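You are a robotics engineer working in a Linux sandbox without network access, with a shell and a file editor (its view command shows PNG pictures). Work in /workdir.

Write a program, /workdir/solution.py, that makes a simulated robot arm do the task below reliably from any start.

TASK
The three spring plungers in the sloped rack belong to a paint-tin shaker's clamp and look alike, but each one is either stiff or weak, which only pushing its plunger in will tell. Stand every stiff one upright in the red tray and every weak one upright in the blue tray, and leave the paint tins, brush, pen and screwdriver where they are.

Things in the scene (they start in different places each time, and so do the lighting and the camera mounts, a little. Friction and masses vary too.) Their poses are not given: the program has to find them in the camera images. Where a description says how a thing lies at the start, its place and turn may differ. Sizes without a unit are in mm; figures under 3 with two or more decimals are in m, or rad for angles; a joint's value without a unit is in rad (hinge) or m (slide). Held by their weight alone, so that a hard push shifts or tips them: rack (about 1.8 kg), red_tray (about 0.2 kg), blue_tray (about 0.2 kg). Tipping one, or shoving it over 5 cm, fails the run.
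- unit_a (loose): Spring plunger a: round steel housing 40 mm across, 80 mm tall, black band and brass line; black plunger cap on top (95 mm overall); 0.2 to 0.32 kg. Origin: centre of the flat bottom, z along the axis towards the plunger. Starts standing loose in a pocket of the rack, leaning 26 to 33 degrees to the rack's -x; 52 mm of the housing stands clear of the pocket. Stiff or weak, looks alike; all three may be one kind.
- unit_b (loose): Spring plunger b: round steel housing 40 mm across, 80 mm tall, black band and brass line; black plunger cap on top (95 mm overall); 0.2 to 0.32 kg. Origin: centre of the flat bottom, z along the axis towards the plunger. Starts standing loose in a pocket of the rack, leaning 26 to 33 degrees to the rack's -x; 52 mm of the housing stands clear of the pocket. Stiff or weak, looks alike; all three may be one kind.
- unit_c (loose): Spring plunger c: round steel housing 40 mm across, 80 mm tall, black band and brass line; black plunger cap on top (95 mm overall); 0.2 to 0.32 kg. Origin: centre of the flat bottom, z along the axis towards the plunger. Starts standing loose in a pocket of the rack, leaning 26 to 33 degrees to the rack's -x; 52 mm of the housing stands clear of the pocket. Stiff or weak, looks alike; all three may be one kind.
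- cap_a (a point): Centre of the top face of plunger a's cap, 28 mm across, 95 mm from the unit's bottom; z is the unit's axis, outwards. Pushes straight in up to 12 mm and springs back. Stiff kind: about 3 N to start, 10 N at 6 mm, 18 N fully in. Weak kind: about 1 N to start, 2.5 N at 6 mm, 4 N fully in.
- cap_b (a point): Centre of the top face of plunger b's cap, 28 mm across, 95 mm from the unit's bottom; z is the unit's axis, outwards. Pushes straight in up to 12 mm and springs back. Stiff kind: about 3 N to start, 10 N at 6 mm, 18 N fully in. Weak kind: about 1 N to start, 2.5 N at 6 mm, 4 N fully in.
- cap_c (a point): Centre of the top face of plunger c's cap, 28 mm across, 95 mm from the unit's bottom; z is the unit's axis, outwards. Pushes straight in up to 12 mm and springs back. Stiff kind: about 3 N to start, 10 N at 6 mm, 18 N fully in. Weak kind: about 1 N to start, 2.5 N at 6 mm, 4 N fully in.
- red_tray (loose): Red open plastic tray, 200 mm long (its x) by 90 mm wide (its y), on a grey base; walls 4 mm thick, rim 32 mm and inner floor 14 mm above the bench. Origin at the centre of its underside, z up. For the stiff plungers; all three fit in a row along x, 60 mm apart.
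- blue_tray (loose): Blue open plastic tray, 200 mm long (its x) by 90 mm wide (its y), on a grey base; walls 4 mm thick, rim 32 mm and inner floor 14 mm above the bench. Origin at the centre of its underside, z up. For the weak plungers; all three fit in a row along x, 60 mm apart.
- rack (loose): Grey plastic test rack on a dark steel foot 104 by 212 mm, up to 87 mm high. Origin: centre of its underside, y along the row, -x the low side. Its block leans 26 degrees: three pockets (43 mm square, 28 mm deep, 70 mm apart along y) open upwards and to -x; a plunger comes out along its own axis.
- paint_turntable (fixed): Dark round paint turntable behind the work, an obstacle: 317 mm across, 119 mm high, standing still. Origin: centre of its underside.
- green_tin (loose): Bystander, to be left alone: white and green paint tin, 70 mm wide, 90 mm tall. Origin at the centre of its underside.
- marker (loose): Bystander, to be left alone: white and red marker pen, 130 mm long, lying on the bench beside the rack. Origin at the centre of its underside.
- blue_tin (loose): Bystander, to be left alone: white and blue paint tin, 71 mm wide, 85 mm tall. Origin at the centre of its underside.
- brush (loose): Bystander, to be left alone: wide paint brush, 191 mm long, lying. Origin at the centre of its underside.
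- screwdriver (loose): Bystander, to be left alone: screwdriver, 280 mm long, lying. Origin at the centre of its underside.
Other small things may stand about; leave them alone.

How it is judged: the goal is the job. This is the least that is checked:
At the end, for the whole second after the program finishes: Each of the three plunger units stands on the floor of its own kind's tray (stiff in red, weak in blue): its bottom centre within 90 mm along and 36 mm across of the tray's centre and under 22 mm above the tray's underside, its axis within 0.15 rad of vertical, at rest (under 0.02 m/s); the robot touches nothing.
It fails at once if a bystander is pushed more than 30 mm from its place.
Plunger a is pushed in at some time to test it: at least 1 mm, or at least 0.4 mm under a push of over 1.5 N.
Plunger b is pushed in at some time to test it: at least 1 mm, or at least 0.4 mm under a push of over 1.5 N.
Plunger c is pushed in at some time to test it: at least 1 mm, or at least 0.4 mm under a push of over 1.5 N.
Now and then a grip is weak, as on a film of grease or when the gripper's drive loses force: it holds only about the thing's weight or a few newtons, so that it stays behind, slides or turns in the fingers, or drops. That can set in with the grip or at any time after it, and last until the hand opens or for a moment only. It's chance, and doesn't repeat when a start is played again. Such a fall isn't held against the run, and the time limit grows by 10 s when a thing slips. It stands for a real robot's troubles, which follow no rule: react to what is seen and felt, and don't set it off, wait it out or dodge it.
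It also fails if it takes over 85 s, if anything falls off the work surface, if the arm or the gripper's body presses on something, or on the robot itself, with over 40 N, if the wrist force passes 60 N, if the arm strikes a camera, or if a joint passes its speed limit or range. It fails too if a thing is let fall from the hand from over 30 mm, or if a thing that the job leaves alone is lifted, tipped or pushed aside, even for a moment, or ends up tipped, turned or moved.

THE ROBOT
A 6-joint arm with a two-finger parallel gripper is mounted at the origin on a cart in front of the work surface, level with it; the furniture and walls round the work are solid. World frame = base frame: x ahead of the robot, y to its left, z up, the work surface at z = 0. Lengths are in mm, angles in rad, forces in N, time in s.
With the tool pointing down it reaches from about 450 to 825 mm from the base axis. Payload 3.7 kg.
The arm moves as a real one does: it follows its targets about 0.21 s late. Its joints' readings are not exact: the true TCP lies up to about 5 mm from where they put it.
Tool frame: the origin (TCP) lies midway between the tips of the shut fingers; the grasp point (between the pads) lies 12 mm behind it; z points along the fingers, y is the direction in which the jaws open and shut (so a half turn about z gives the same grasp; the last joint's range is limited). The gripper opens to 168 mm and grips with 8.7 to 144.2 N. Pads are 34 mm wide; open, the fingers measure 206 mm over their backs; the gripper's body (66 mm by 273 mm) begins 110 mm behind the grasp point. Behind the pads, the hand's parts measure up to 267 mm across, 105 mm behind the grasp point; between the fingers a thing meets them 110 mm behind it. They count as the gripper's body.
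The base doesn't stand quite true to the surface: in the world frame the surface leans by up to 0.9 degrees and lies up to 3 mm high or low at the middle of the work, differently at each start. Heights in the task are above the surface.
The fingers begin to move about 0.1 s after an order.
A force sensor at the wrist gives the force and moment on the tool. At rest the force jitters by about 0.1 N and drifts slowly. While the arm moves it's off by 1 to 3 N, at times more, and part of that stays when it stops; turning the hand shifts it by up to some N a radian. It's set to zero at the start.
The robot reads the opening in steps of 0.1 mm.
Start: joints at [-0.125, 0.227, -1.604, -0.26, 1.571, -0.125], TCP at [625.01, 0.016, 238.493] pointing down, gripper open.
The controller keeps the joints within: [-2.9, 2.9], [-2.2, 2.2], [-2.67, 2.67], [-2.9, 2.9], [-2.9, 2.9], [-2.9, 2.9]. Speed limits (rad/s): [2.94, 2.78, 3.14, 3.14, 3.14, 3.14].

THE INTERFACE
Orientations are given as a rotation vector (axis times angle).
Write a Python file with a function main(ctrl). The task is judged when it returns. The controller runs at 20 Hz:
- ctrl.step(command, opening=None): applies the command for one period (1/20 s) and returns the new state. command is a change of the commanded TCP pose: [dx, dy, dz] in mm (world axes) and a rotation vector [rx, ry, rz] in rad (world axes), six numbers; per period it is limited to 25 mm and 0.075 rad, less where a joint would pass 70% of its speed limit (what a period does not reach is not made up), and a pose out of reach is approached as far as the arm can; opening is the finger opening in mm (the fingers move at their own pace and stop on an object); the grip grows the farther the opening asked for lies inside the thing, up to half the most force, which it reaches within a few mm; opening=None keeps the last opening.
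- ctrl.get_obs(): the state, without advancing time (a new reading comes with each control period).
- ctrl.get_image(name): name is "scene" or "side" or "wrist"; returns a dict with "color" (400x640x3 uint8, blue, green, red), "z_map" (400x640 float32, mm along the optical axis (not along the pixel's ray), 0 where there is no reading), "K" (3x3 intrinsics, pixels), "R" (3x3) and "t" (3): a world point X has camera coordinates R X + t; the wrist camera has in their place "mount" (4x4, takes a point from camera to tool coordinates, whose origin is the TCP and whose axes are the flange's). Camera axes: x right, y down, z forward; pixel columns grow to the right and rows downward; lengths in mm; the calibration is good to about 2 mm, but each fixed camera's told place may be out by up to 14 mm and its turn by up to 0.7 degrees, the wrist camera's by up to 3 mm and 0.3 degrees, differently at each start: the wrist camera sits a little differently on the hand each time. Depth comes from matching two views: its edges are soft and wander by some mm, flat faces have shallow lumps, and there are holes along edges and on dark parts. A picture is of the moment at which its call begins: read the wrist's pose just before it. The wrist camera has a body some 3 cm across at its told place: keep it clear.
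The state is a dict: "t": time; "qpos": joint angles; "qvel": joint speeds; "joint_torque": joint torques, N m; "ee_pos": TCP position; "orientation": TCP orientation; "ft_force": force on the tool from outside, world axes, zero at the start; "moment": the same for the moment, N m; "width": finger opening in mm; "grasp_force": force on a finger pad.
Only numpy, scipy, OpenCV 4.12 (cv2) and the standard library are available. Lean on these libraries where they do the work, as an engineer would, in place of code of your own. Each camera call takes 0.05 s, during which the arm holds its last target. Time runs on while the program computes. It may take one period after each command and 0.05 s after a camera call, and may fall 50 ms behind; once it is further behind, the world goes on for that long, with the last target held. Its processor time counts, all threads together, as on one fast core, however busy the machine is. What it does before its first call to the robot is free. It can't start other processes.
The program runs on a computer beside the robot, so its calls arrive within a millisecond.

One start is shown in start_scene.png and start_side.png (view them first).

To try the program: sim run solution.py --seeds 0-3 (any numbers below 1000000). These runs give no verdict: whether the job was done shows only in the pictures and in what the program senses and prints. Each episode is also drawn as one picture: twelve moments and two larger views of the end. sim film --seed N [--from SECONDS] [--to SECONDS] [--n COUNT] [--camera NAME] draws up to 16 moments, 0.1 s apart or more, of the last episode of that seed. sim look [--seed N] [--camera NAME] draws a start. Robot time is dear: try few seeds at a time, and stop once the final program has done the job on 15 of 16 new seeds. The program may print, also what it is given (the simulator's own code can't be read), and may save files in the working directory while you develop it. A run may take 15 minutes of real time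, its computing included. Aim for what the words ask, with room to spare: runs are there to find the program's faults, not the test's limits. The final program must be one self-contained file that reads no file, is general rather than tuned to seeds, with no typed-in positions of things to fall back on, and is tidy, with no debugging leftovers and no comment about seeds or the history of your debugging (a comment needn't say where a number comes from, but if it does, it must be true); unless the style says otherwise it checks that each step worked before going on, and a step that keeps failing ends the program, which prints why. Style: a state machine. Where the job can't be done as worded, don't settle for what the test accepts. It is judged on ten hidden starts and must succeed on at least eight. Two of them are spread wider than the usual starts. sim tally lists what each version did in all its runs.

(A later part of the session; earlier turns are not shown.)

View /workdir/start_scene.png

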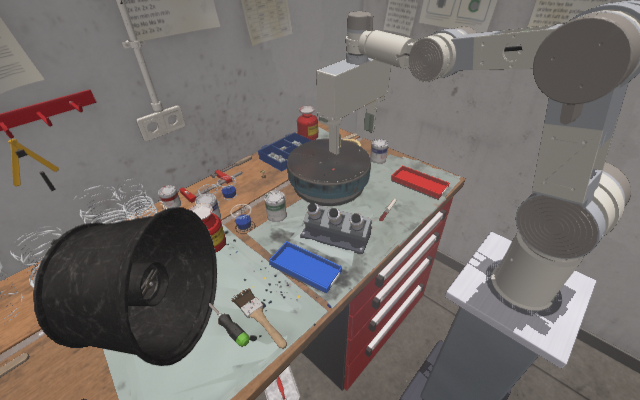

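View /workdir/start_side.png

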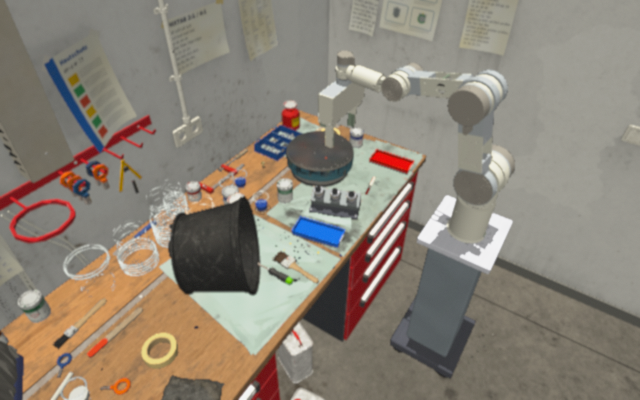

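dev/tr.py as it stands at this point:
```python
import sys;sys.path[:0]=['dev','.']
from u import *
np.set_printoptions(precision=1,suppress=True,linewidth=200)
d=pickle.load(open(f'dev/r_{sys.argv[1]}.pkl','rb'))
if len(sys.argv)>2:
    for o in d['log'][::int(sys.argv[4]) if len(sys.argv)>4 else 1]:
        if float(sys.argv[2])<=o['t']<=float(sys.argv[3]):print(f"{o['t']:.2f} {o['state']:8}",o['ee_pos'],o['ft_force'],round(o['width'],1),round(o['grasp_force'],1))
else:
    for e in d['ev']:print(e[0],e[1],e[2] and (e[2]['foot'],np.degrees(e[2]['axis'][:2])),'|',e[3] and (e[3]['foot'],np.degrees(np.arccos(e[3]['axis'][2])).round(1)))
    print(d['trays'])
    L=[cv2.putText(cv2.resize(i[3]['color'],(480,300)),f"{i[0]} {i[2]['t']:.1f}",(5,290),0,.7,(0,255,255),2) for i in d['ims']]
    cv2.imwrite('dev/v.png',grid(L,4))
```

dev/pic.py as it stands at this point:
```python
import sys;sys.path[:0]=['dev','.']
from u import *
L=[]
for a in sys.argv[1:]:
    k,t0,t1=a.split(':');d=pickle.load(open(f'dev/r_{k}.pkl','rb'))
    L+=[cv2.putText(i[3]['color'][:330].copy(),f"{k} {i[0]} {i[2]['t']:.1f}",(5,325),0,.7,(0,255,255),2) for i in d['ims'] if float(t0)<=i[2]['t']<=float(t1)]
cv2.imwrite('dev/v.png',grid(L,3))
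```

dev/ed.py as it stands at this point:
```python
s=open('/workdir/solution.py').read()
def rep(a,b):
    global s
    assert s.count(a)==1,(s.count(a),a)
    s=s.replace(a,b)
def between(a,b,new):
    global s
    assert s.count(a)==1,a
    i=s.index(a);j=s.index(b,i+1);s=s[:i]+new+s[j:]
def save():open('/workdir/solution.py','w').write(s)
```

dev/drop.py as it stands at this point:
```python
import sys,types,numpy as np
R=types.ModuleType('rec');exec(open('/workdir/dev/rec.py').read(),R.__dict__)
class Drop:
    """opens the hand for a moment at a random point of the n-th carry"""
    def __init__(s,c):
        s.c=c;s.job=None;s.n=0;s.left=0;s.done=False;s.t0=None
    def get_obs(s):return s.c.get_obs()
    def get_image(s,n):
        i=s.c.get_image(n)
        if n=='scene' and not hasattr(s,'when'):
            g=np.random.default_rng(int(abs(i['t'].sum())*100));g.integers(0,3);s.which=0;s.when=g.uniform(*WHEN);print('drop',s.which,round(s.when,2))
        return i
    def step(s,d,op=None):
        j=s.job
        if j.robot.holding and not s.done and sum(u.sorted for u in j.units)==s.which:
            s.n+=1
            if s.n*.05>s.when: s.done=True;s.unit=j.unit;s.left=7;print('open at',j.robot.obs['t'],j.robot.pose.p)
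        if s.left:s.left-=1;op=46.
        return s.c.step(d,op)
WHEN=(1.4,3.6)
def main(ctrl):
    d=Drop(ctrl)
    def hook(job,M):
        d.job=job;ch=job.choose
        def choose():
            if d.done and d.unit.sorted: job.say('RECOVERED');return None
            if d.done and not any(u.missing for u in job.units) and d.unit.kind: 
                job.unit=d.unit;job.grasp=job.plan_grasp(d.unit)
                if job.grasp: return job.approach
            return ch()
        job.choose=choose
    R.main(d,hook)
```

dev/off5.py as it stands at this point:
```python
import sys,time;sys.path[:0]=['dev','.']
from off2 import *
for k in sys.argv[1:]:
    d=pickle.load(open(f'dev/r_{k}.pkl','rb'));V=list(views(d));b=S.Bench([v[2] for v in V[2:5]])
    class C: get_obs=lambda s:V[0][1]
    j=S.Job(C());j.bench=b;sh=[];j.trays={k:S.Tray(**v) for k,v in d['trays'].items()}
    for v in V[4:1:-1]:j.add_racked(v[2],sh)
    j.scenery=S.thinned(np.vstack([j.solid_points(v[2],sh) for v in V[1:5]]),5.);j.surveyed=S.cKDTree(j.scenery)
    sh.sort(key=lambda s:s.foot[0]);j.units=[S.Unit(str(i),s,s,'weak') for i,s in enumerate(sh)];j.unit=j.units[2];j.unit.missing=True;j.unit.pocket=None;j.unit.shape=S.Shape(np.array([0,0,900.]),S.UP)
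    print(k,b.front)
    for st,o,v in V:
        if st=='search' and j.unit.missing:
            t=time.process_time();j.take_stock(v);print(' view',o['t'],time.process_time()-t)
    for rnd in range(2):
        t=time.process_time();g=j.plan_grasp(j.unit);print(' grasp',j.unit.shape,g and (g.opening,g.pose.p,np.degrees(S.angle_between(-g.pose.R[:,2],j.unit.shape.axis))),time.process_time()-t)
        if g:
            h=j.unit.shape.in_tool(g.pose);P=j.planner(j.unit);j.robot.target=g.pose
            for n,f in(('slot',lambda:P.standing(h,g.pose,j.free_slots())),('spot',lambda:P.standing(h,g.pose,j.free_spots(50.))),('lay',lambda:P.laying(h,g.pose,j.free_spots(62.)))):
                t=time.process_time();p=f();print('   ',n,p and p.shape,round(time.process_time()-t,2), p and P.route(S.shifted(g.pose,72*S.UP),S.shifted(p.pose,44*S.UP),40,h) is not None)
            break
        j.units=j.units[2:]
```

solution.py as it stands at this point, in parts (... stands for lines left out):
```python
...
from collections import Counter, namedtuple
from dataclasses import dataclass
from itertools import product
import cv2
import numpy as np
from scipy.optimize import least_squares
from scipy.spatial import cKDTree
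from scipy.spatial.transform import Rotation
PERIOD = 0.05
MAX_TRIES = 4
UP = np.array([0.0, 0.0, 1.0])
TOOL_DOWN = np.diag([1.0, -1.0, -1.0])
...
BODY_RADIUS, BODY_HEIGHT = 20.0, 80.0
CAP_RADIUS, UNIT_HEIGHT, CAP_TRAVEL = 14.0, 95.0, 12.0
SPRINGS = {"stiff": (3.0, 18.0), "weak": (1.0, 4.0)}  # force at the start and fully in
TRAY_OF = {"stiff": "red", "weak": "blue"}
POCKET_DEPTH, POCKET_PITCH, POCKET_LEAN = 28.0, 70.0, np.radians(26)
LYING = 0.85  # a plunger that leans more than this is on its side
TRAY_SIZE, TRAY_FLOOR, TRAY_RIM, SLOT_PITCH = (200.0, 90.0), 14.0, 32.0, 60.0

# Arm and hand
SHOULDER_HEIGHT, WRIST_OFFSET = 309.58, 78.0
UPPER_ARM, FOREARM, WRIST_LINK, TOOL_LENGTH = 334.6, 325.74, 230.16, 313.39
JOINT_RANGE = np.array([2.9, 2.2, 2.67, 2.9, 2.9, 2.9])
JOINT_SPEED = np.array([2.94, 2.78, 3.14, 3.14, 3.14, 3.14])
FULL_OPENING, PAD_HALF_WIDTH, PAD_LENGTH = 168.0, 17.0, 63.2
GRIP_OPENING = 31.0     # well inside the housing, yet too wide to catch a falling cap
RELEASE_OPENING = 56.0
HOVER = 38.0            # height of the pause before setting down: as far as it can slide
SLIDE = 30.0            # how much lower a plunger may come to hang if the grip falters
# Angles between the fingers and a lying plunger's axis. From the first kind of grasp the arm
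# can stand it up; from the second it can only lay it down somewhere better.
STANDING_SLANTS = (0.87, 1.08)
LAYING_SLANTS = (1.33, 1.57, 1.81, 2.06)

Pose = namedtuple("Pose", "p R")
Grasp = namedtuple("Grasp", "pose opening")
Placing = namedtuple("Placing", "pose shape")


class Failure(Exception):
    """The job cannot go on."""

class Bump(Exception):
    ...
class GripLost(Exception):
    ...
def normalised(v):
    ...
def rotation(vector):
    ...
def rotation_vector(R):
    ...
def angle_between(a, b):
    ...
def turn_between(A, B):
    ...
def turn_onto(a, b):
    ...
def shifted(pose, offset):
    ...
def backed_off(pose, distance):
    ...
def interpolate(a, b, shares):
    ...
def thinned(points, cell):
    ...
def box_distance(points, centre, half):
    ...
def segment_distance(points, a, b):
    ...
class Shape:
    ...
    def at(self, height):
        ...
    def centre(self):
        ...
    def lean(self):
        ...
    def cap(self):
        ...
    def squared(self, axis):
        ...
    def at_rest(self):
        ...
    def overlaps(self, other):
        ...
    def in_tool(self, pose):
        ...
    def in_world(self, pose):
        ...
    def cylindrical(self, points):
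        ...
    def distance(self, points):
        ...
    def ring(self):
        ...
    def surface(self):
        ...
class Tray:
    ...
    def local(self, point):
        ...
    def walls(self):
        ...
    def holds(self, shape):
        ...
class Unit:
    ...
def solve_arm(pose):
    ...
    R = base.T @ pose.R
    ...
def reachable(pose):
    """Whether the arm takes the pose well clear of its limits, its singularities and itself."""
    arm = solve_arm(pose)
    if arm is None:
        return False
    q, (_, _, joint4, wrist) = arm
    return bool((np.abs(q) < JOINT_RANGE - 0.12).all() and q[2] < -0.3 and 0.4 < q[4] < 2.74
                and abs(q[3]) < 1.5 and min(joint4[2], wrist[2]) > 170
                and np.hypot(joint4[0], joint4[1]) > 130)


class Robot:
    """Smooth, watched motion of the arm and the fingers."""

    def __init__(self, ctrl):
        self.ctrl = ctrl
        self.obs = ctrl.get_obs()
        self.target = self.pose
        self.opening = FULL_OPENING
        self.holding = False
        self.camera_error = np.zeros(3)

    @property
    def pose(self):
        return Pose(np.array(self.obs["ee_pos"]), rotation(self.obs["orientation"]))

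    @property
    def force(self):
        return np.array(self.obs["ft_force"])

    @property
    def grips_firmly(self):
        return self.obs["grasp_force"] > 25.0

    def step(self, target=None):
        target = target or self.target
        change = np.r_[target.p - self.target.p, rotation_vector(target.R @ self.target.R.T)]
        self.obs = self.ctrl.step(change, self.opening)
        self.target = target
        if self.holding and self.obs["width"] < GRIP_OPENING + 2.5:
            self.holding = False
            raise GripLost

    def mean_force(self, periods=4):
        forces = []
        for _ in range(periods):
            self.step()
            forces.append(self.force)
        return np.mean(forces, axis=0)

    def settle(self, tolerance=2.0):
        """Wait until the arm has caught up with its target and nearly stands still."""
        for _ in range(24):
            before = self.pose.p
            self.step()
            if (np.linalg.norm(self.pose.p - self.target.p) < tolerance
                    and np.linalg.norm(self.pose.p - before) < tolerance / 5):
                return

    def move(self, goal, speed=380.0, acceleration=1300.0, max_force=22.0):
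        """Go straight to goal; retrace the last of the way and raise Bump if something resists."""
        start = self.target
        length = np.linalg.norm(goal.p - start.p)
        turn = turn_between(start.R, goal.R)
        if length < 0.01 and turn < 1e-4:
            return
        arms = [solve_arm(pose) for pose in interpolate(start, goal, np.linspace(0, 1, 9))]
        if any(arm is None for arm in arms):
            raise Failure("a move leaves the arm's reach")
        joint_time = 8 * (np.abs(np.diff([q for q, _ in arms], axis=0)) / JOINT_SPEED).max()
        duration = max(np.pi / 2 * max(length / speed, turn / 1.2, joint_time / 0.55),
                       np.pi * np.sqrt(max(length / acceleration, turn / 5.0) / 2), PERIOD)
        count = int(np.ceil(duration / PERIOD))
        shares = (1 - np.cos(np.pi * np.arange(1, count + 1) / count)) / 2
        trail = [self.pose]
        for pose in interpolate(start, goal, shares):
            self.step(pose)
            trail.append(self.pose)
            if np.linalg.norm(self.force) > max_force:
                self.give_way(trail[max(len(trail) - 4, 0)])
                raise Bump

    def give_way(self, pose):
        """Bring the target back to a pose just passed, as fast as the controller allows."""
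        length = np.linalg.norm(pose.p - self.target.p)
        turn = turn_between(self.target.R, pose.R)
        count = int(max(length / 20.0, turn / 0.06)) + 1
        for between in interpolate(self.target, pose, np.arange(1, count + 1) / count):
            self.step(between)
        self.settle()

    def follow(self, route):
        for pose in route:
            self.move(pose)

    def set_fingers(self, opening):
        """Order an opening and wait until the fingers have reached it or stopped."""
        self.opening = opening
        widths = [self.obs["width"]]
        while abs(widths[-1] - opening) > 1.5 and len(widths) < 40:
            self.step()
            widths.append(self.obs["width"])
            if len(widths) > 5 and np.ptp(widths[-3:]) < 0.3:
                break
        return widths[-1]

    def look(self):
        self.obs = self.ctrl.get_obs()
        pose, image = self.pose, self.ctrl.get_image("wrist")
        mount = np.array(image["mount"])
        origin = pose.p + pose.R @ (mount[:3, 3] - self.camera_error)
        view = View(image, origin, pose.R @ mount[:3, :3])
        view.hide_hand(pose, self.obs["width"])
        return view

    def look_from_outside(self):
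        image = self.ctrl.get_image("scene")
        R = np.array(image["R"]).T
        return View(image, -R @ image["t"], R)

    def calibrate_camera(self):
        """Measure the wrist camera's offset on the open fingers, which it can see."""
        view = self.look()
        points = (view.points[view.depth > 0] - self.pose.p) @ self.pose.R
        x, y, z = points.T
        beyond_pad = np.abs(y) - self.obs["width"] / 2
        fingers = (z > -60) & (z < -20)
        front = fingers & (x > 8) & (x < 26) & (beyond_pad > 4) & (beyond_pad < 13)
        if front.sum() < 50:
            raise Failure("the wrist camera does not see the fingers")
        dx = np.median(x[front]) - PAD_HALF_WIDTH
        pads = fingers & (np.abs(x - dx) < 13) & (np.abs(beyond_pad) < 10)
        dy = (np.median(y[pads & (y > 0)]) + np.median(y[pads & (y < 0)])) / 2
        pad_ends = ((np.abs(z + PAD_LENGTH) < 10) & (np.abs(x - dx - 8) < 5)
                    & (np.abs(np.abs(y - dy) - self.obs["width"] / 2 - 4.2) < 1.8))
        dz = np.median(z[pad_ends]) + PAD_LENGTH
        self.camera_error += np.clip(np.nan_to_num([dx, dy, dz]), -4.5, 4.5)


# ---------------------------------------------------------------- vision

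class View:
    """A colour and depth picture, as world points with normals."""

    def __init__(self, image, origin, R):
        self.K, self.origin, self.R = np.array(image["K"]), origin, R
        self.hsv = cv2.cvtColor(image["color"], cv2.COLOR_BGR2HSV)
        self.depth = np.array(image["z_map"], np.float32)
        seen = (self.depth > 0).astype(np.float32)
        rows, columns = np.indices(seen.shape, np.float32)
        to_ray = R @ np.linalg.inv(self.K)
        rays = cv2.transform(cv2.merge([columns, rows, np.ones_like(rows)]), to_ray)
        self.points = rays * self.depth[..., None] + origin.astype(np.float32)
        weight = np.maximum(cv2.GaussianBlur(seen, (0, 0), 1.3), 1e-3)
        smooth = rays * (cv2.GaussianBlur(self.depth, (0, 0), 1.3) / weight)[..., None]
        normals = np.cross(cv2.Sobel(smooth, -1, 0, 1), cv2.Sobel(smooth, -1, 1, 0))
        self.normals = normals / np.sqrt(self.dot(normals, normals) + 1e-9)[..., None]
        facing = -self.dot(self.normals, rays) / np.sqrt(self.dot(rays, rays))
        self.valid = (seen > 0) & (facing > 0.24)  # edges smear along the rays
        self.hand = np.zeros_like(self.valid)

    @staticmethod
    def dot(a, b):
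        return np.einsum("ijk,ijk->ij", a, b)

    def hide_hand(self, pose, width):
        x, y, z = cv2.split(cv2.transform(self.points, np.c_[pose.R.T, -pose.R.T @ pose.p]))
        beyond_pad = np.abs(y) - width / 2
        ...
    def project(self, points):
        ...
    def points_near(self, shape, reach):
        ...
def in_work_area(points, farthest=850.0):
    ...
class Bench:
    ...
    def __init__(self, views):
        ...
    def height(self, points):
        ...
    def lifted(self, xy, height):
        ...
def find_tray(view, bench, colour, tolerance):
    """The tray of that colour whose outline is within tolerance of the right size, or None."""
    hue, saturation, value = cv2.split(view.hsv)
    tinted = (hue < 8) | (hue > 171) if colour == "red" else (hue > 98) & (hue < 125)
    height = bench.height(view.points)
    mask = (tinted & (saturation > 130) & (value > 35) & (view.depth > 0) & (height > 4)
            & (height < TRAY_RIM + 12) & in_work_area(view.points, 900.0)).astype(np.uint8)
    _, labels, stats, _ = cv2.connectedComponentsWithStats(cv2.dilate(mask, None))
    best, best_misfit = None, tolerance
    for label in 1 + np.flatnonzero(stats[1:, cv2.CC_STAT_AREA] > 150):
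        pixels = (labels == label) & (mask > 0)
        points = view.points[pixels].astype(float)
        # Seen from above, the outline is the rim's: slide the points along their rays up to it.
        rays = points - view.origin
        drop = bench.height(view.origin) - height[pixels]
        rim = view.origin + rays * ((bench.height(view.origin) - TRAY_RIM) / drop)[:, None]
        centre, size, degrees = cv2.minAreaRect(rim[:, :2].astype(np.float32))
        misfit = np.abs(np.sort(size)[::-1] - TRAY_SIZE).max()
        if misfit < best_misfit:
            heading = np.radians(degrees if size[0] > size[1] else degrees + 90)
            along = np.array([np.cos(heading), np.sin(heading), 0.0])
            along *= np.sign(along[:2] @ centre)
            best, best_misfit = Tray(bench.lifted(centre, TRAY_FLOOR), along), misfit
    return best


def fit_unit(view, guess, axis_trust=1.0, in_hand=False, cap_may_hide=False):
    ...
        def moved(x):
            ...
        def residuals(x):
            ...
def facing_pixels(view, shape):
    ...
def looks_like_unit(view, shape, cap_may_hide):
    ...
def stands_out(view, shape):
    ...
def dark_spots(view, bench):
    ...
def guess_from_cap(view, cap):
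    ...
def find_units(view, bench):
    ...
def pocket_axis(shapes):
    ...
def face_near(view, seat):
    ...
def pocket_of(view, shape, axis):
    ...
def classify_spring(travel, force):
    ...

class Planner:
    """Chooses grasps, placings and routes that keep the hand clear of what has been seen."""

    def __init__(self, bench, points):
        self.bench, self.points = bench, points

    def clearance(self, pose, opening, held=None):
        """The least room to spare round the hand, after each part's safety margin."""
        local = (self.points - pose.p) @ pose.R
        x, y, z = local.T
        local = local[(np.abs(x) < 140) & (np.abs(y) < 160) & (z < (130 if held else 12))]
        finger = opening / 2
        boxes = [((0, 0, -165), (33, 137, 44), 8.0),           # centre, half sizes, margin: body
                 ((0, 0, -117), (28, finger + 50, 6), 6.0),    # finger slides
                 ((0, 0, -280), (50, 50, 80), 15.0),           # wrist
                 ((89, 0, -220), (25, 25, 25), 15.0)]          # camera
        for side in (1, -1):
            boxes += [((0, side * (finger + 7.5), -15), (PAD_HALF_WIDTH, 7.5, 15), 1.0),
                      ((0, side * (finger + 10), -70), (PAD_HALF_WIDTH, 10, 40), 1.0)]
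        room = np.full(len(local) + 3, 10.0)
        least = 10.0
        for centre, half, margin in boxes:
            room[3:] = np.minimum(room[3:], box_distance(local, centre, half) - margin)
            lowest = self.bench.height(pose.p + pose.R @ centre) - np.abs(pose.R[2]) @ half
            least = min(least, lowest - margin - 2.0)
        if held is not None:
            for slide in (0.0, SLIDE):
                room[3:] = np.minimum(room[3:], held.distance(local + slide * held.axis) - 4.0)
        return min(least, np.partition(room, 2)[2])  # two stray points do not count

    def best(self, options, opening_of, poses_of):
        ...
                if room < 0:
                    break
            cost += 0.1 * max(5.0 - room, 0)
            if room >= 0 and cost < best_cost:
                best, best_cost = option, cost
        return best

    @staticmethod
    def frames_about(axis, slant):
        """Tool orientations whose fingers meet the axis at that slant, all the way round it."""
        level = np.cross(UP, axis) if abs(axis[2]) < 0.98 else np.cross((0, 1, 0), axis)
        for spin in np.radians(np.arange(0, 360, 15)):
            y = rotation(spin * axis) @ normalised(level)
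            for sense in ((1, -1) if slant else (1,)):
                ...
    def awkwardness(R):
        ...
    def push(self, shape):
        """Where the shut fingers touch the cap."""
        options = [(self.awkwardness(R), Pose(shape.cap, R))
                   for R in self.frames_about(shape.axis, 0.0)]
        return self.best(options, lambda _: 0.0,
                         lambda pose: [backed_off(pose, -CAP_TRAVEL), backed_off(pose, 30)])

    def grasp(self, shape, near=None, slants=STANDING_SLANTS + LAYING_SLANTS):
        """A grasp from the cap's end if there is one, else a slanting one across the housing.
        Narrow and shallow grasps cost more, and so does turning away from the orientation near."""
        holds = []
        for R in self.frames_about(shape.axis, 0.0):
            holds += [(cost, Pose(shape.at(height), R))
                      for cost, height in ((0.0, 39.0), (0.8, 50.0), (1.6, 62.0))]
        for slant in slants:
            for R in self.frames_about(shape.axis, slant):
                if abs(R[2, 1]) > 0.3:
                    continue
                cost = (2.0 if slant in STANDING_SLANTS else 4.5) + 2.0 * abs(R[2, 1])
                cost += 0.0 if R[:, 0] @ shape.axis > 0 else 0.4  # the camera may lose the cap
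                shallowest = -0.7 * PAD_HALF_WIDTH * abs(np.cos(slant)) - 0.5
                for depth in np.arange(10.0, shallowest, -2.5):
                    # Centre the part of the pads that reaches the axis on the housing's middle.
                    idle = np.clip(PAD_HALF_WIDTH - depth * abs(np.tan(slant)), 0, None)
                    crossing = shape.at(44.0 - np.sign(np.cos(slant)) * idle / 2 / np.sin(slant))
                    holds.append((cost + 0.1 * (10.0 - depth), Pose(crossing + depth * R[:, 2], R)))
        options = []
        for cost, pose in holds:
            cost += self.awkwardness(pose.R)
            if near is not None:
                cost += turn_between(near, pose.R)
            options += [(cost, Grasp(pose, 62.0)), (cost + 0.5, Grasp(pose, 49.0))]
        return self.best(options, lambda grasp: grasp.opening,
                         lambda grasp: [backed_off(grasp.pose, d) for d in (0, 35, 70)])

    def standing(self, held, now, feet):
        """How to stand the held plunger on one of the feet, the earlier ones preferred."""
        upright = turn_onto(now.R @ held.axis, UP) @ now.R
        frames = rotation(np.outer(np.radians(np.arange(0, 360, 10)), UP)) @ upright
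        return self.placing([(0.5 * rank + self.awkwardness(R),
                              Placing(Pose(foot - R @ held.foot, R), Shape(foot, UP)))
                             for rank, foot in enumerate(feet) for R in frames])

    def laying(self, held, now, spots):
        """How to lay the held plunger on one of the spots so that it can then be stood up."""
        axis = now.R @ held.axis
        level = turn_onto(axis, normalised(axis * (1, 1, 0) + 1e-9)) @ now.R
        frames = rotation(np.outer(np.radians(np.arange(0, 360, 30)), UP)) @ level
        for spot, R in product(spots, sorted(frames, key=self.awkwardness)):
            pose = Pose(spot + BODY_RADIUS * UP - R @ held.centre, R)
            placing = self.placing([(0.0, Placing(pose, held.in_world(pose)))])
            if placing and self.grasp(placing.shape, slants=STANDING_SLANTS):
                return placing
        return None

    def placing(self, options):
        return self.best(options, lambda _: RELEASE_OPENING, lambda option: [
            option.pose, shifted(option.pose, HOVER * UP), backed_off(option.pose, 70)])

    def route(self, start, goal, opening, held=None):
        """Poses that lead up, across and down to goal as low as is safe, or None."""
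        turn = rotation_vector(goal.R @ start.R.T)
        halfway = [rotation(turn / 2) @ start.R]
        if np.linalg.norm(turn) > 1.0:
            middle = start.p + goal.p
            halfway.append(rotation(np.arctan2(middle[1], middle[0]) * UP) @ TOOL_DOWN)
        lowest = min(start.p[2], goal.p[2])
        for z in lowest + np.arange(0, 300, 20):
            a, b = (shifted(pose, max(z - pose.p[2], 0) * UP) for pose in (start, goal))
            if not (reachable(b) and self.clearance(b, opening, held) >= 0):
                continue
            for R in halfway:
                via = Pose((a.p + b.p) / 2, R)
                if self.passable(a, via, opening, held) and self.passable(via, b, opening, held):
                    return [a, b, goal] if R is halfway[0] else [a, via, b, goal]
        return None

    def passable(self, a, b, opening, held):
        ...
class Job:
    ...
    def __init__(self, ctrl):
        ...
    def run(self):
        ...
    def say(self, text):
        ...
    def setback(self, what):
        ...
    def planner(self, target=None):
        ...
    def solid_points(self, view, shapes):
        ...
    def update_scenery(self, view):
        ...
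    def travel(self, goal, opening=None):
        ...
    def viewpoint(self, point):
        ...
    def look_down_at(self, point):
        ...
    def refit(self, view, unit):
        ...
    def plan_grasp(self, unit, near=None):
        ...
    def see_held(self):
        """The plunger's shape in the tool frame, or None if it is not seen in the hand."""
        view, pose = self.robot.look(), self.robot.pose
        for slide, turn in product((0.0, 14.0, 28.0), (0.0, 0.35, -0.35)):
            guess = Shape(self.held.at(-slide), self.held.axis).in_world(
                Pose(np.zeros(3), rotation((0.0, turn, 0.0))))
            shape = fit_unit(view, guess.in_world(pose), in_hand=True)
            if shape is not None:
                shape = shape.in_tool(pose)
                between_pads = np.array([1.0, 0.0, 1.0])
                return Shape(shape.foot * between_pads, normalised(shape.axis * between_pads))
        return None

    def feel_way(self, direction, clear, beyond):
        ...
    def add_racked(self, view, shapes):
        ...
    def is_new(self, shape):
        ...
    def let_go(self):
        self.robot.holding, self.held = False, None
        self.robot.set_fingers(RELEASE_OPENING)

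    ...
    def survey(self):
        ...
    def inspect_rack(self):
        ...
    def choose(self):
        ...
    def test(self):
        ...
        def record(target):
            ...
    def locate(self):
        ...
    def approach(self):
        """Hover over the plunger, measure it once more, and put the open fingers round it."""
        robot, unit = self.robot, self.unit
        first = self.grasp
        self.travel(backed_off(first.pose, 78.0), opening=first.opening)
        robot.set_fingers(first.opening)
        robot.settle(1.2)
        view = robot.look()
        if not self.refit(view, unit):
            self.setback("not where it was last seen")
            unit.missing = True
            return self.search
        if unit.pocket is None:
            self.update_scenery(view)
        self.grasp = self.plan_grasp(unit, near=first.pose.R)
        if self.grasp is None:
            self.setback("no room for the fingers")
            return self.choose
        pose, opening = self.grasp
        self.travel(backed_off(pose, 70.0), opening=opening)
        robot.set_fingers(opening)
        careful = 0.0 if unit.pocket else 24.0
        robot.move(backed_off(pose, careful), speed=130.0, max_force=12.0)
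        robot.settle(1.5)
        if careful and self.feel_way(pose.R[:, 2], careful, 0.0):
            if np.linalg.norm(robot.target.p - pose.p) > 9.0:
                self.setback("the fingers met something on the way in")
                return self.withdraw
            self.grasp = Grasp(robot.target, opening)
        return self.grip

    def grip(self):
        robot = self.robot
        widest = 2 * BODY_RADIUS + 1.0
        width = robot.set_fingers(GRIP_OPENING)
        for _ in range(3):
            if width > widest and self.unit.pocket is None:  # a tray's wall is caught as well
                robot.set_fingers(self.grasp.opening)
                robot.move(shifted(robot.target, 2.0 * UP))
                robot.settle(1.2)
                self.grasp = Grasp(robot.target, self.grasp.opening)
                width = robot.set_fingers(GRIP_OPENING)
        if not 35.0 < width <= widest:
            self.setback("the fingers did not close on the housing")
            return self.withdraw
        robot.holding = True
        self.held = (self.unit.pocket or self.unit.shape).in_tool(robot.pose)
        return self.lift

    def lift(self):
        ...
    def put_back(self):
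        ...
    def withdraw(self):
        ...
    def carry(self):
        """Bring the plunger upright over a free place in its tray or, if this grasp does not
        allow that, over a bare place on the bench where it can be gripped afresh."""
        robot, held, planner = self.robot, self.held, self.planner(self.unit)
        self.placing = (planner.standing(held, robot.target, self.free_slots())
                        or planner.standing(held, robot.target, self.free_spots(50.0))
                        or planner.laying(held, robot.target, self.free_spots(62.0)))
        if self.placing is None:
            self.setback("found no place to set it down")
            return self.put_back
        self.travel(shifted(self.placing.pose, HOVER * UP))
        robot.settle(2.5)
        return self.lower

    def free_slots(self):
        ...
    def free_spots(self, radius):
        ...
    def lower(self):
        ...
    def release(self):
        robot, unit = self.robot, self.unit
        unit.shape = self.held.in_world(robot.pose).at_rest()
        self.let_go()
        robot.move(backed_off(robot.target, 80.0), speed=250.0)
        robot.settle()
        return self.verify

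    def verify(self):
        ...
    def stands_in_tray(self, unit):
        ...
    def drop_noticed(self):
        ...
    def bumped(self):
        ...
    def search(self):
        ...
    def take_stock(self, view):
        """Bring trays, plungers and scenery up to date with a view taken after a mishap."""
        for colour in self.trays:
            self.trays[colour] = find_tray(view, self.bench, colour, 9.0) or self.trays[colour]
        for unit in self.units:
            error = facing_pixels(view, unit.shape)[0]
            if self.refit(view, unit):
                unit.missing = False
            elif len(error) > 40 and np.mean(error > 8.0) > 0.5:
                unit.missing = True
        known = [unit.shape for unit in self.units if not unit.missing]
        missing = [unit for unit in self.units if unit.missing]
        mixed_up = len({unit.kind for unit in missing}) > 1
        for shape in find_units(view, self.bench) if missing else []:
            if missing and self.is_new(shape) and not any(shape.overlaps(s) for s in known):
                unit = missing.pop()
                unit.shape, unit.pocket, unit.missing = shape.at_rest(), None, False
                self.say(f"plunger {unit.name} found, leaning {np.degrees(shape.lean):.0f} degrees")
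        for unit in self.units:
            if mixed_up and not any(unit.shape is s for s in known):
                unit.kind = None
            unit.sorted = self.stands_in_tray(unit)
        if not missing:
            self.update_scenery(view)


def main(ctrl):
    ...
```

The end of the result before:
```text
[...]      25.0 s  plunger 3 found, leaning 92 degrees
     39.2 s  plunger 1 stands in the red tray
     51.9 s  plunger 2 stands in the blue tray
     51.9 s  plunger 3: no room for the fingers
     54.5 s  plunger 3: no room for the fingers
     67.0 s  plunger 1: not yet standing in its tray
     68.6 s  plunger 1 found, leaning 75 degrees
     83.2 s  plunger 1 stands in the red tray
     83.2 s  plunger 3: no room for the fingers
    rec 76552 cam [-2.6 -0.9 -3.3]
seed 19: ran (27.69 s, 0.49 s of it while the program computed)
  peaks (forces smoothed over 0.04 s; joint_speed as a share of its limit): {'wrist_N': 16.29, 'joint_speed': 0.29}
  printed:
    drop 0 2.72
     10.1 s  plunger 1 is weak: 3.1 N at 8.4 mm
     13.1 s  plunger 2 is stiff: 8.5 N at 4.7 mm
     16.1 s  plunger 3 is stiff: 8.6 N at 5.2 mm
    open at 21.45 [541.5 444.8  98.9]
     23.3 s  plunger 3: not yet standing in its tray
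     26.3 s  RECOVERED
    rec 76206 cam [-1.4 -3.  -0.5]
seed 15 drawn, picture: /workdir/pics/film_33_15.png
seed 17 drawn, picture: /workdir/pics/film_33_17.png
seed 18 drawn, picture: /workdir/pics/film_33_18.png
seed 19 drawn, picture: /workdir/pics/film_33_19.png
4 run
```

```bash
cd /workdir; python3 dev/tr.py 76206 | tail -6; python3 dev/tr.py 76552 | tail -27; python3 dev/pic.py 76206:23:27 76552:24:26 76552:51:70
```

View /workdir/dev/v.png

```text
carry 19.8 (array([ 1.3, -0. , 39.5]), array([-1.5,  0. ])) | (array([615.9, 240.1,  50.9]), np.float64(28.9))
lower 21.2 (array([ 1.3, -0. , 39.5]), array([-1.5,  0. ])) | (array([615.9, 240.1,  50.9]), np.float64(28.9))
release 22.1 (array([ 0.7, -0. , 39.7]), array([-0.8,  0. ])) | (array([615.9, 240.1,  50.9]), np.float64(28.9))
verify 23.3 None | (array([542.8, 445. ,  49.3]), np.float64(0.0))
search 23.3 None | (array([542.8, 445. ,  49.3]), np.float64(0.0))
{'red': {'centre': array([483.4, 454.8,  20.1]), 'along': array([ 1. , -0.2, -0. ])}, 'blue': {'centre': array([ 540.4, -288.3,   14. ]), 'along': array([1., 0., 0.])}}
verify 39.2 None | (array([ 581.8, -245.3,   17.5]), np.float64(0.0))
approach 39.2 None | (array([586.7, 253.3,  55.2]), np.float64(30.8))
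grip 45.3 None | (array([581.6, 256.9,  52.5]), np.float64(28.9))
lift 45.7 (array([-0.6, -0.5, 39.9]), array([0.1, 0. ])) | (array([581.6, 256.9,  52.5]), np.float64(28.9))
carry 46.8 (array([ 2.2,  0. , 40.1]), array([-1.5, -0. ])) | (array([581.6, 256.9,  52.5]), np.float64(28.9))
lower 48.1 (array([ 2.2,  0. , 40.1]), array([-1.5, -0. ])) | (array([581.6, 256.9,  52.5]), np.float64(28.9))
release 50.6 (array([ 1.7, -0. , 40. ]), array([-1.1,  0. ])) | (array([581.6, 256.9,  52.5]), np.float64(28.9))
verify 51.9 None | (array([602.7, 448.2,  20. ]), np.float64(0.0))
search 51.9 None | (array([547.1, 198. ,  24.2]), np.float64(91.8))
search 54.5 None | (array([546.4, 198.5,  23.4]), np.float64(90.8))
approach 55.5 None | (array([ 579.8, -245.2,   17.4]), np.float64(0.0))
grip 61.7 None | (array([ 579.9, -245.5,   17.3]), np.float64(0.0))
lift 62.1 (array([-0.6, -0.1, 39.9]), array([0.1, 0. ])) | (array([ 579.9, -245.5,   17.3]), np.float64(0.0))
carry 63.3 (array([ 1.8,  0. , 40.2]), array([-1.5, -0. ])) | (array([ 579.9, -245.5,   17.3]), np.float64(0.0))
lower 64.3 (array([ 1.8,  0. , 40.2]), array([-1.5, -0. ])) | (array([ 579.9, -245.5,   17.3]), np.float64(0.0))
release 65.7 (array([ 1.8, -0. , 40. ]), array([-1.7,  0. ])) | (array([ 579.9, -245.5,   17.3]), np.float64(0.0))
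verify 67.0 None | (array([ 574.5, -213.4,   35. ]), np.float64(0.0))
search 67.0 None | (array([ 574.5, -213.4,   35. ]), np.float64(0.0))
approach 68.6 None | (array([ 576.3, -231.4,   36.7]), np.float64(74.5))
grip 74.4 None | (array([ 574.8, -231.9,   36.2]), np.float64(74.9))
lift 74.7 (array([-38.7,   0.6,  11.7]), array([50.6,  0. ])) | (array([ 574.8, -231.9,   36.2]), np.float64(74.9))
carry 75.8 (array([-38.6,  -0. ,  12.1]), array([50.5,  0. ])) | (array([ 574.8, -231.9,   36.2]), np.float64(74.9))
lower 79.4 (array([-38.6,  -0. ,  12.1]), array([50.5,  0. ])) | (array([ 574.8, -231.9,   36.2]), np.float64(74.9))
release 81.8 (array([-38.8,   0. ,  11.9]), array([50.5, -0. ])) | (array([ 574.8, -231.9,   36.2]), np.float64(74.9))
verify 83.2 None | (array([ 586.3, -259. ,   18.3]), np.float64(0.0))
search 83.2 None | (array([547.6, 195.5,  23.4]), np.float64(91.2))
{'red': {'centre': array([ 525.6, -263.4,   19.3]), 'along': array([1. , 0.1, 0. ])}, 'blue': {'centre': array([544.2, 453. ,  22.2]), 'along': array([ 1. , -0.2, -0. ])}}
```

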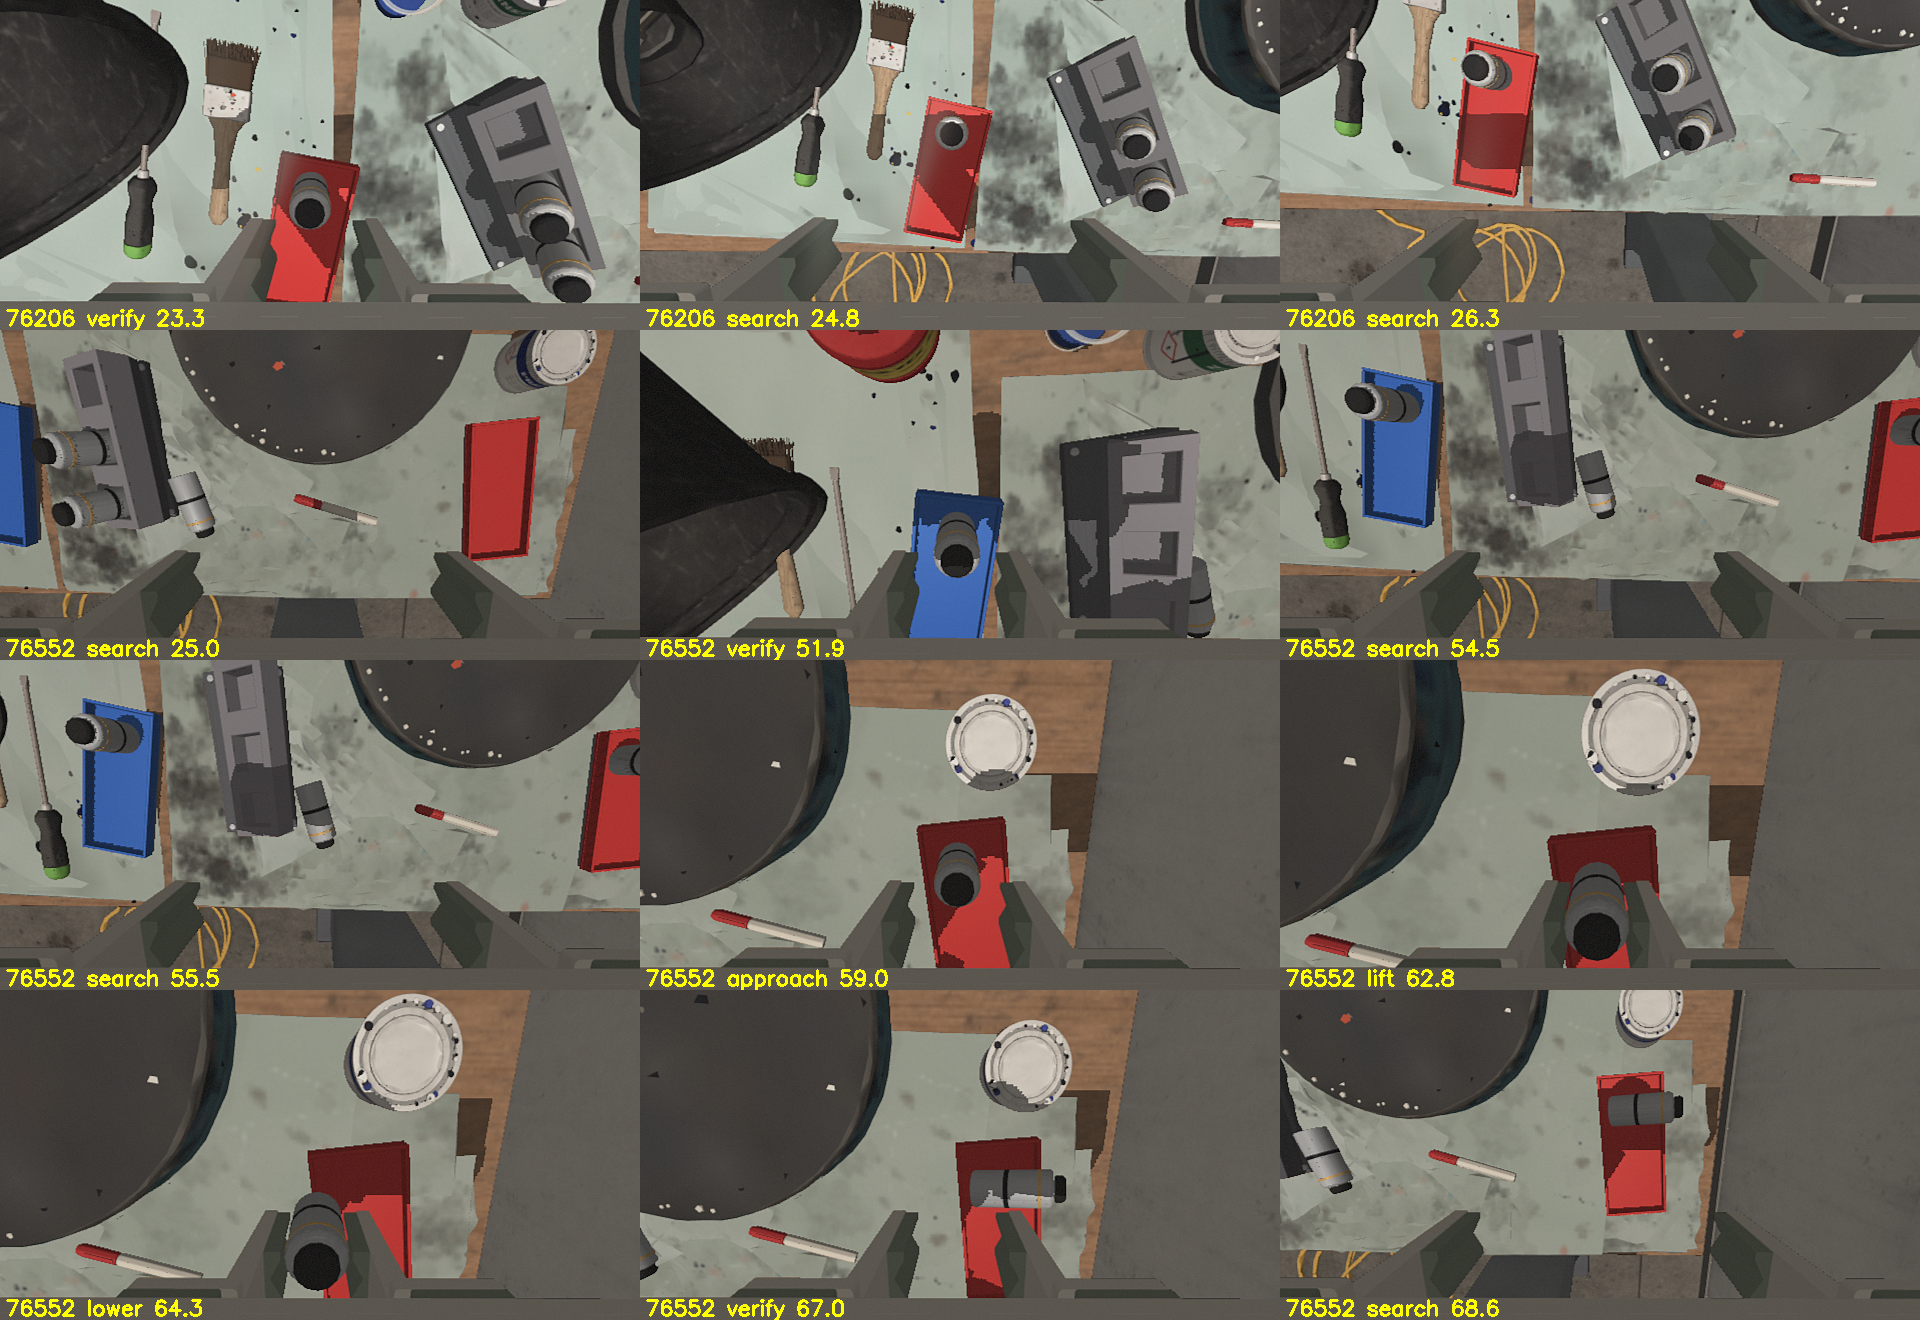

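```bash
cd /workdir; python3 - <<'E'
import sys;sys.path.insert(0,'dev')
from ed import *
rep('Grasp = namedtuple("Grasp", "pose opening")','Grasp = namedtuple("Grasp", "pose opening span")  # span: what the fingers close on')
rep('''GRIP_OPENING = 31.0     # well inside the housing, yet too wide to catch a falling cap
RELEASE_OPENING = 56.0
''','''SQUEEZE = 9.0           # well inside the housing, yet too little to catch a falling cap
''')
rep('self.obs["width"] < GRIP_OPENING + 2.5','self.obs["width"] < self.opening + 2.5')
rep('''    def clearance(self, pose, opening, held=None):
        """The least room to spare round the hand, after each part's safety margin."""''','''    def clearance(self, pose, opening, held=None, closing=0.0):
        """The least room to spare round the hand, after each part's safety margin, while the
        fingers close by so much from their opening."""''')
rep('''            boxes += [((0, side * (finger + 7.5), -15), (PAD_HALF_WIDTH, 7.5, 15), 1.0),
                      ((0, side * (finger + 10), -70), (PAD_HALF_WIDTH, 10, 40), 1.0)]''','''            for thickness, z, half_length in ((15.0, -15.0, 15.0), (20.0, -70.0, 40.0)):
                half = (thickness + closing / 2) / 2
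                boxes.append(((0, side * (finger + thickness - half), z),
                              (PAD_HALF_WIDTH, half, half_length), 1.0))''')
between("    def best(","    @staticmethod\n    def frames_about",'''    def best(self, options, checks_of):
        """Of (cost, option) pairs, the cheapest that is reachable and has room, or None.
        checks_of(option) lists the arguments of the clearance checks it has to pass."""
        best, best_cost = None, np.inf
        for cost, option in sorted(options, key=lambda pair: pair[0]):
            if cost >= best_cost:
                break
            checks = checks_of(option)
            if not all(reachable(check[0]) for check in checks):
                continue
            room = np.inf
            for check in checks:
                room = min(room, self.clearance(*check))
                if room < 0:
                    break
            cost += 0.1 * max(5.0 - room, 0)
            if room >= 0 and cost < best_cost:
                best, best_cost = option, cost
        return best

''')
rep('''self.best(options, lambda _: 0.0,
                         lambda pose: [backed_off(pose, -CAP_TRAVEL), backed_off(pose, 30)])''','''self.best(options, lambda pose: [(backed_off(pose, distance), 0.0)
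                                                for distance in (-CAP_TRAVEL, 30.0)])''')
between("    def grasp(self, shape","    def standing(",'''    def holds_from_cap(self, shape):
        for R in self.frames_about(shape.axis, 0.0):
            for cost, height in ((0.0, 39.0), (0.8, 50.0), (1.6, 62.0)):
                yield cost, Pose(shape.at(height), R)

    def holds_across(self, shape, slants, base_cost):
        for slant in slants:
            for R in self.frames_about(shape.axis, slant):
                if abs(R[2, 1]) > 0.3:
                    continue
                cost = base_cost + 2.0 * abs(R[2, 1])
                cost += 0.0 if R[:, 0] @ shape.axis > 0 else 0.4  # the camera may lose the cap
                shallowest = -0.7 * PAD_HALF_WIDTH * abs(np.cos(slant)) - 0.5
                for depth in np.arange(10.0, shallowest, -2.0):
                    # Centre the part of the pads that reaches the axis on the housing's middle.
                    idle = max(PAD_HALF_WIDTH - depth * abs(np.tan(slant)), 0.0)
                    crossing = shape.at(44.0 - np.sign(np.cos(slant)) * idle / 2 / np.sin(slant))
                    yield cost + 0.1 * (10.0 - depth), Pose(crossing + depth * R[:, 2], R)

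    def holds_by_ends(self, shape):
        for R in self.frames_about(shape.axis, np.pi / 2):
            for depth in (10.0, 5.0):
                turned = R @ rotation(np.pi / 2 * UP)
                yield 7.0 - 0.1 * depth, Pose(shape.at(46.0) + depth * R[:, 2], turned)

    def grasp(self, shape, near=None, to_stand=False):
        """By preference a grasp from the cap's end, then one across the housing, then one by
        the two ends. Narrow and shallow ones cost more, as does turning away from near."""
        holds = [*self.holds_from_cap(shape), *self.holds_across(shape, STANDING_SLANTS, 2.0)]
        options = []
        if not to_stand:
            holds += self.holds_across(shape, LAYING_SLANTS, 4.5)
            options += [(cost, Grasp(pose, UNIT_HEIGHT + 18.0, UNIT_HEIGHT - CAP_TRAVEL))
                        for cost, pose in self.holds_by_ends(shape)]
        options += [(cost + tight, Grasp(pose, 2 * (BODY_RADIUS + gap), 2 * BODY_RADIUS))
                    for cost, pose in holds for gap, tight in ((11.0, 0.0), (4.5, 0.5))]
        options = [(cost + self.awkwardness(grasp.pose.R)
                    + (0.0 if near is None else turn_between(near, grasp.pose.R)), grasp)
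                   for cost, grasp in options]
        return self.best(options, lambda grasp: [
            (grasp.pose, grasp.opening, None, grasp.opening - grasp.span),
            (backed_off(grasp.pose, 35), grasp.opening), (backed_off(grasp.pose, 70), grasp.opening)])

''')
rep("def standing(self, held, now, feet):","def standing(self, held, now, opening, feet):")
rep("for rank, foot in enumerate(feet) for R in frames])","for rank, foot in enumerate(feet) for R in frames], opening)")
rep("def laying(self, held, now, spots):","def laying(self, held, now, opening, spots):")
rep("held.in_world(pose)))])","held.in_world(pose)))], opening)")
rep("slants=STANDING_SLANTS):\n                return","to_stand=True):\n                return")
between("    def placing(self, options)","    def route(",'''    def placing(self, options, opening):
        return self.best(options, lambda option: [
            (pose, opening) for pose in
            (option.pose, shifted(option.pose, HOVER * UP), backed_off(option.pose, 70))])

''')
rep('''        self.robot.set_fingers(RELEASE_OPENING)''','''        self.robot.set_fingers(self.grasp.opening)''')
rep('''        self.placing = (planner.standing(held, robot.target, self.free_slots())
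                        or planner.standing(held, robot.target, self.free_spots(50.0))
                        or planner.laying(held, robot.target, self.free_spots(62.0)))''','''        hand = (self.held, self.robot.target, self.grasp.opening)
        self.placing = (planner.standing(*hand, self.free_slots())
                        or planner.standing(*hand, self.free_spots(50.0))
                        or planner.laying(*hand, self.free_spots(62.0)))''')
rep("robot, held, planner = self.robot, self.held, self.planner(self.unit)","planner = self.planner(self.unit)")
rep("HOVER * UP))\n        robot.settle(2.5)","HOVER * UP))\n        self.robot.settle(2.5)")
rep("pose, opening = self.grasp\n","pose, opening, _ = self.grasp\n")
rep("self.grasp = Grasp(robot.target, opening)","self.grasp = self.grasp._replace(pose=robot.target)")
between("    def grip(self)","        robot.holding = True",'''    def grip(self):
        robot, span = self.robot, self.grasp.span
        width = robot.set_fingers(span - SQUEEZE)
        for _ in range(2):
            if width > span + 1.0 and self.unit.pocket is None:  # a tray's wall is caught as well
                robot.set_fingers(self.grasp.opening)
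                robot.move(shifted(robot.target, 2.0 * UP))
                robot.settle(1.2)
                self.grasp = self.grasp._replace(pose=robot.target)
                width = robot.set_fingers(span - SQUEEZE)
        if not span - 5.0 < width <= span + 1.0:
            self.setback(f"the fingers did not close on it alone")
            return self.withdraw
'''.replace('f"the','"the'))
rep('''                between_pads = np.array([1.0, 0.0, 1.0])
''','''                by_ends = abs(self.held.axis[1]) > 0.7
                between_pads = np.array([1.0, 1.0 if by_ends else 0.0, 1.0])
''')
rep("unit.shape = self.held.in_world(robot.pose).at_rest()","unit.shape = self.placing.shape")
rep('''        for colour in self.trays:
            self.trays[colour] = find_tray(view, self.bench, colour, 9.0) or self.trays[colour]''','''        for colour, tray in self.trays.items():
            if np.linalg.norm((view.origin - tray.centre)[:2]) < 170.0:
                self.trays[colour] = find_tray(view, self.bench, colour, 9.0) or tray''')
rep('''        pixels = (labels == label) & (mask > 0)
''','''        pixels = (labels == label) & (mask > 0)
        if pixels[[0, -1]].any() or pixels[:, [0, -1]].any():
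            continue
''')
save()
E
sed -i 's/P.standing(h,g.pose,/P.standing(h,g.pose,g.opening,/g; s/P.laying(h,g.pose,/P.laying(h,g.pose,g.opening,/' dev/off5.py
sed -i 's/s.left=7/s.left=10/' dev/drop.py
OMP_NUM_THREADS=1 python3 dev/off5.py 76552 77090 77389 77263 | grep -v view; sim run dev/drop.py --seeds 9,17,18
```

```text
76552 353.55343139648437
  0.1 s  plunger 2 found, leaning 92 degrees
 grasp Shape(foot=array([547.1, 198. ,  24.2]), axis=array([-1. , -0.3, -0. ])) None 0.4521729550000002
 grasp Shape(foot=array([547.1, 198. ,  24.2]), axis=array([-1. , -0.3, -0. ])) None 0.3828943709999999
77090 358.3146697998047
  0.1 s  plunger 2 found, leaning 91 degrees
 grasp Shape(foot=array([648.9, 373.4,  40.8]), axis=array([-1. ,  0.2, -0. ])) (113.0, array([604.1, 383.5,  30.4]), np.float64(89.99999999999997)) 0.6785037210000002
    slot None 0.01 None
    spot None 0.02 None
    lay Shape(foot=array([502.3,  -3. ,  24.5]), axis=array([0.2, 1. , 0. ])) 0.71 True
77389 354.6120137023926
  0.1 s  plunger 2 found, leaning 128 degrees
 grasp Shape(foot=array([575.6,  71.4,  68. ]), axis=array([-0.7, -0.4, -0.6])) None 0.34135299799999963
 grasp Shape(foot=array([575.6,  71.4,  68. ]), axis=array([-0.7, -0.4, -0.6])) None 0.29947486400000045
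77263 353.7048538208008
  0.1 s  plunger 2 found, leaning 89 degrees
 grasp Shape(foot=array([441.9, -71.3,  21.1]), axis=array([1., 0., 0.])) (62.0, array([475.1, -70.9,  23.5]), np.float64(61.879441874128915)) 0.24513276500000103
    slot Shape(foot=array([ 608.9, -189.2,   20. ]), axis=array([0., 0., 1.])) 0.02 True
    spot Shape(foot=array([534.6, -66. ,   4.9]), axis=array([0., 0., 1.])) 0.01 True
    lay None 0.01 None
seed 9: ran (34.03 s, 0.57 s of it while the program computed)
  peaks (forces smoothed over 0.04 s; joint_speed as a share of its limit): {'wrist_N': 13.94, 'joint_speed': 0.27}
  printed:
    drop 0 1.79
      9.9 s  plunger 1 is stiff: 7.8 N at 4.1 mm
     12.9 s  plunger 2 is stiff: 8.6 N at 4.6 mm
     15.9 s  plunger 3 is stiff: 8.1 N at 4.6 mm
     19.0 s  plunger 3: slid in the fingers when lifted
    open at 20.175 [563.1 138.8  84.1]
     32.7 s  plunger 3 stands in the red tray
     32.7 s  RECOVERED
    rec 77389 cam [-1.  -0.  -1.2]
seed 17: ran (93.8 s, 7.7 s of it while the program computed)
  peaks (forces smoothed over 0.04 s; joint_speed as a share of its limit): {'wrist_N': 16.43, 'joint_speed': 0.47}
  printed:
    drop 0 2.14
      9.8 s  plunger 1 is stiff: 8.7 N at 5.4 mm
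     13.3 s  plunger 2 is stiff: 8.4 N at 4.7 mm
     16.9 s  plunger 3 is weak: 3.1 N at 7.7 mm
    open at 21.75 [679.3 346.2 112.6]
     22.0 s  plunger 3: turned in the fingers
     22.6 s  plunger 3: slipped out of the fingers
     24.7 s  plunger 3 found, leaning 91 degrees
     27.9 s  plunger 3: no room for the fingers
     42.9 s  plunger 2 stands in the red tray
     61.4 s  plunger 3: not yet standing in its tray
     72.0 s  plunger 3: not yet standing in its tray
     82.0 s  plunger 3: not yet standing in its tray
     92.4 s  plunger 3: not yet standing in its tray
     92.4 s  gave up: plunger 3: not yet standing in its tray (4 times)
    rec 77090 cam [ 0.9 -1.6 -2.8]
seed 18: ran (42.85 s, 0.75 s of it while the program computed)
  peaks (forces smoothed over 0.04 s; joint_speed as a share of its limit): {'wrist_N': 8.34, 'joint_speed': 0.37}
  printed:
    drop 0 2.48
     10.4 s  plunger 1 is stiff: 8.1 N at 4.3 mm
     13.9 s  plunger 2 is weak: 3.2 N at 7.7 mm
     17.4 s  plunger 3 is stiff: 7.8 N at 3.9 mm
    open at 22.6417 [636.6 215.6 218.8]
     23.4 s  plunger 3: slipped out of the fingers
     25.0 s  plunger 3 found, leaning 91 degrees
     41.5 s  plunger 3 stands in the red tray
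     41.5 s  RECOVERED
    rec 76552 cam [-2.6 -0.9 -3.3]
seed 9 drawn, picture: /workdir/pics/film_36_9.png
seed 17 drawn, picture: /workdir/pics/film_36_17.png
seed 18 drawn, picture: /workdir/pics/film_36_18.png
3 run
```

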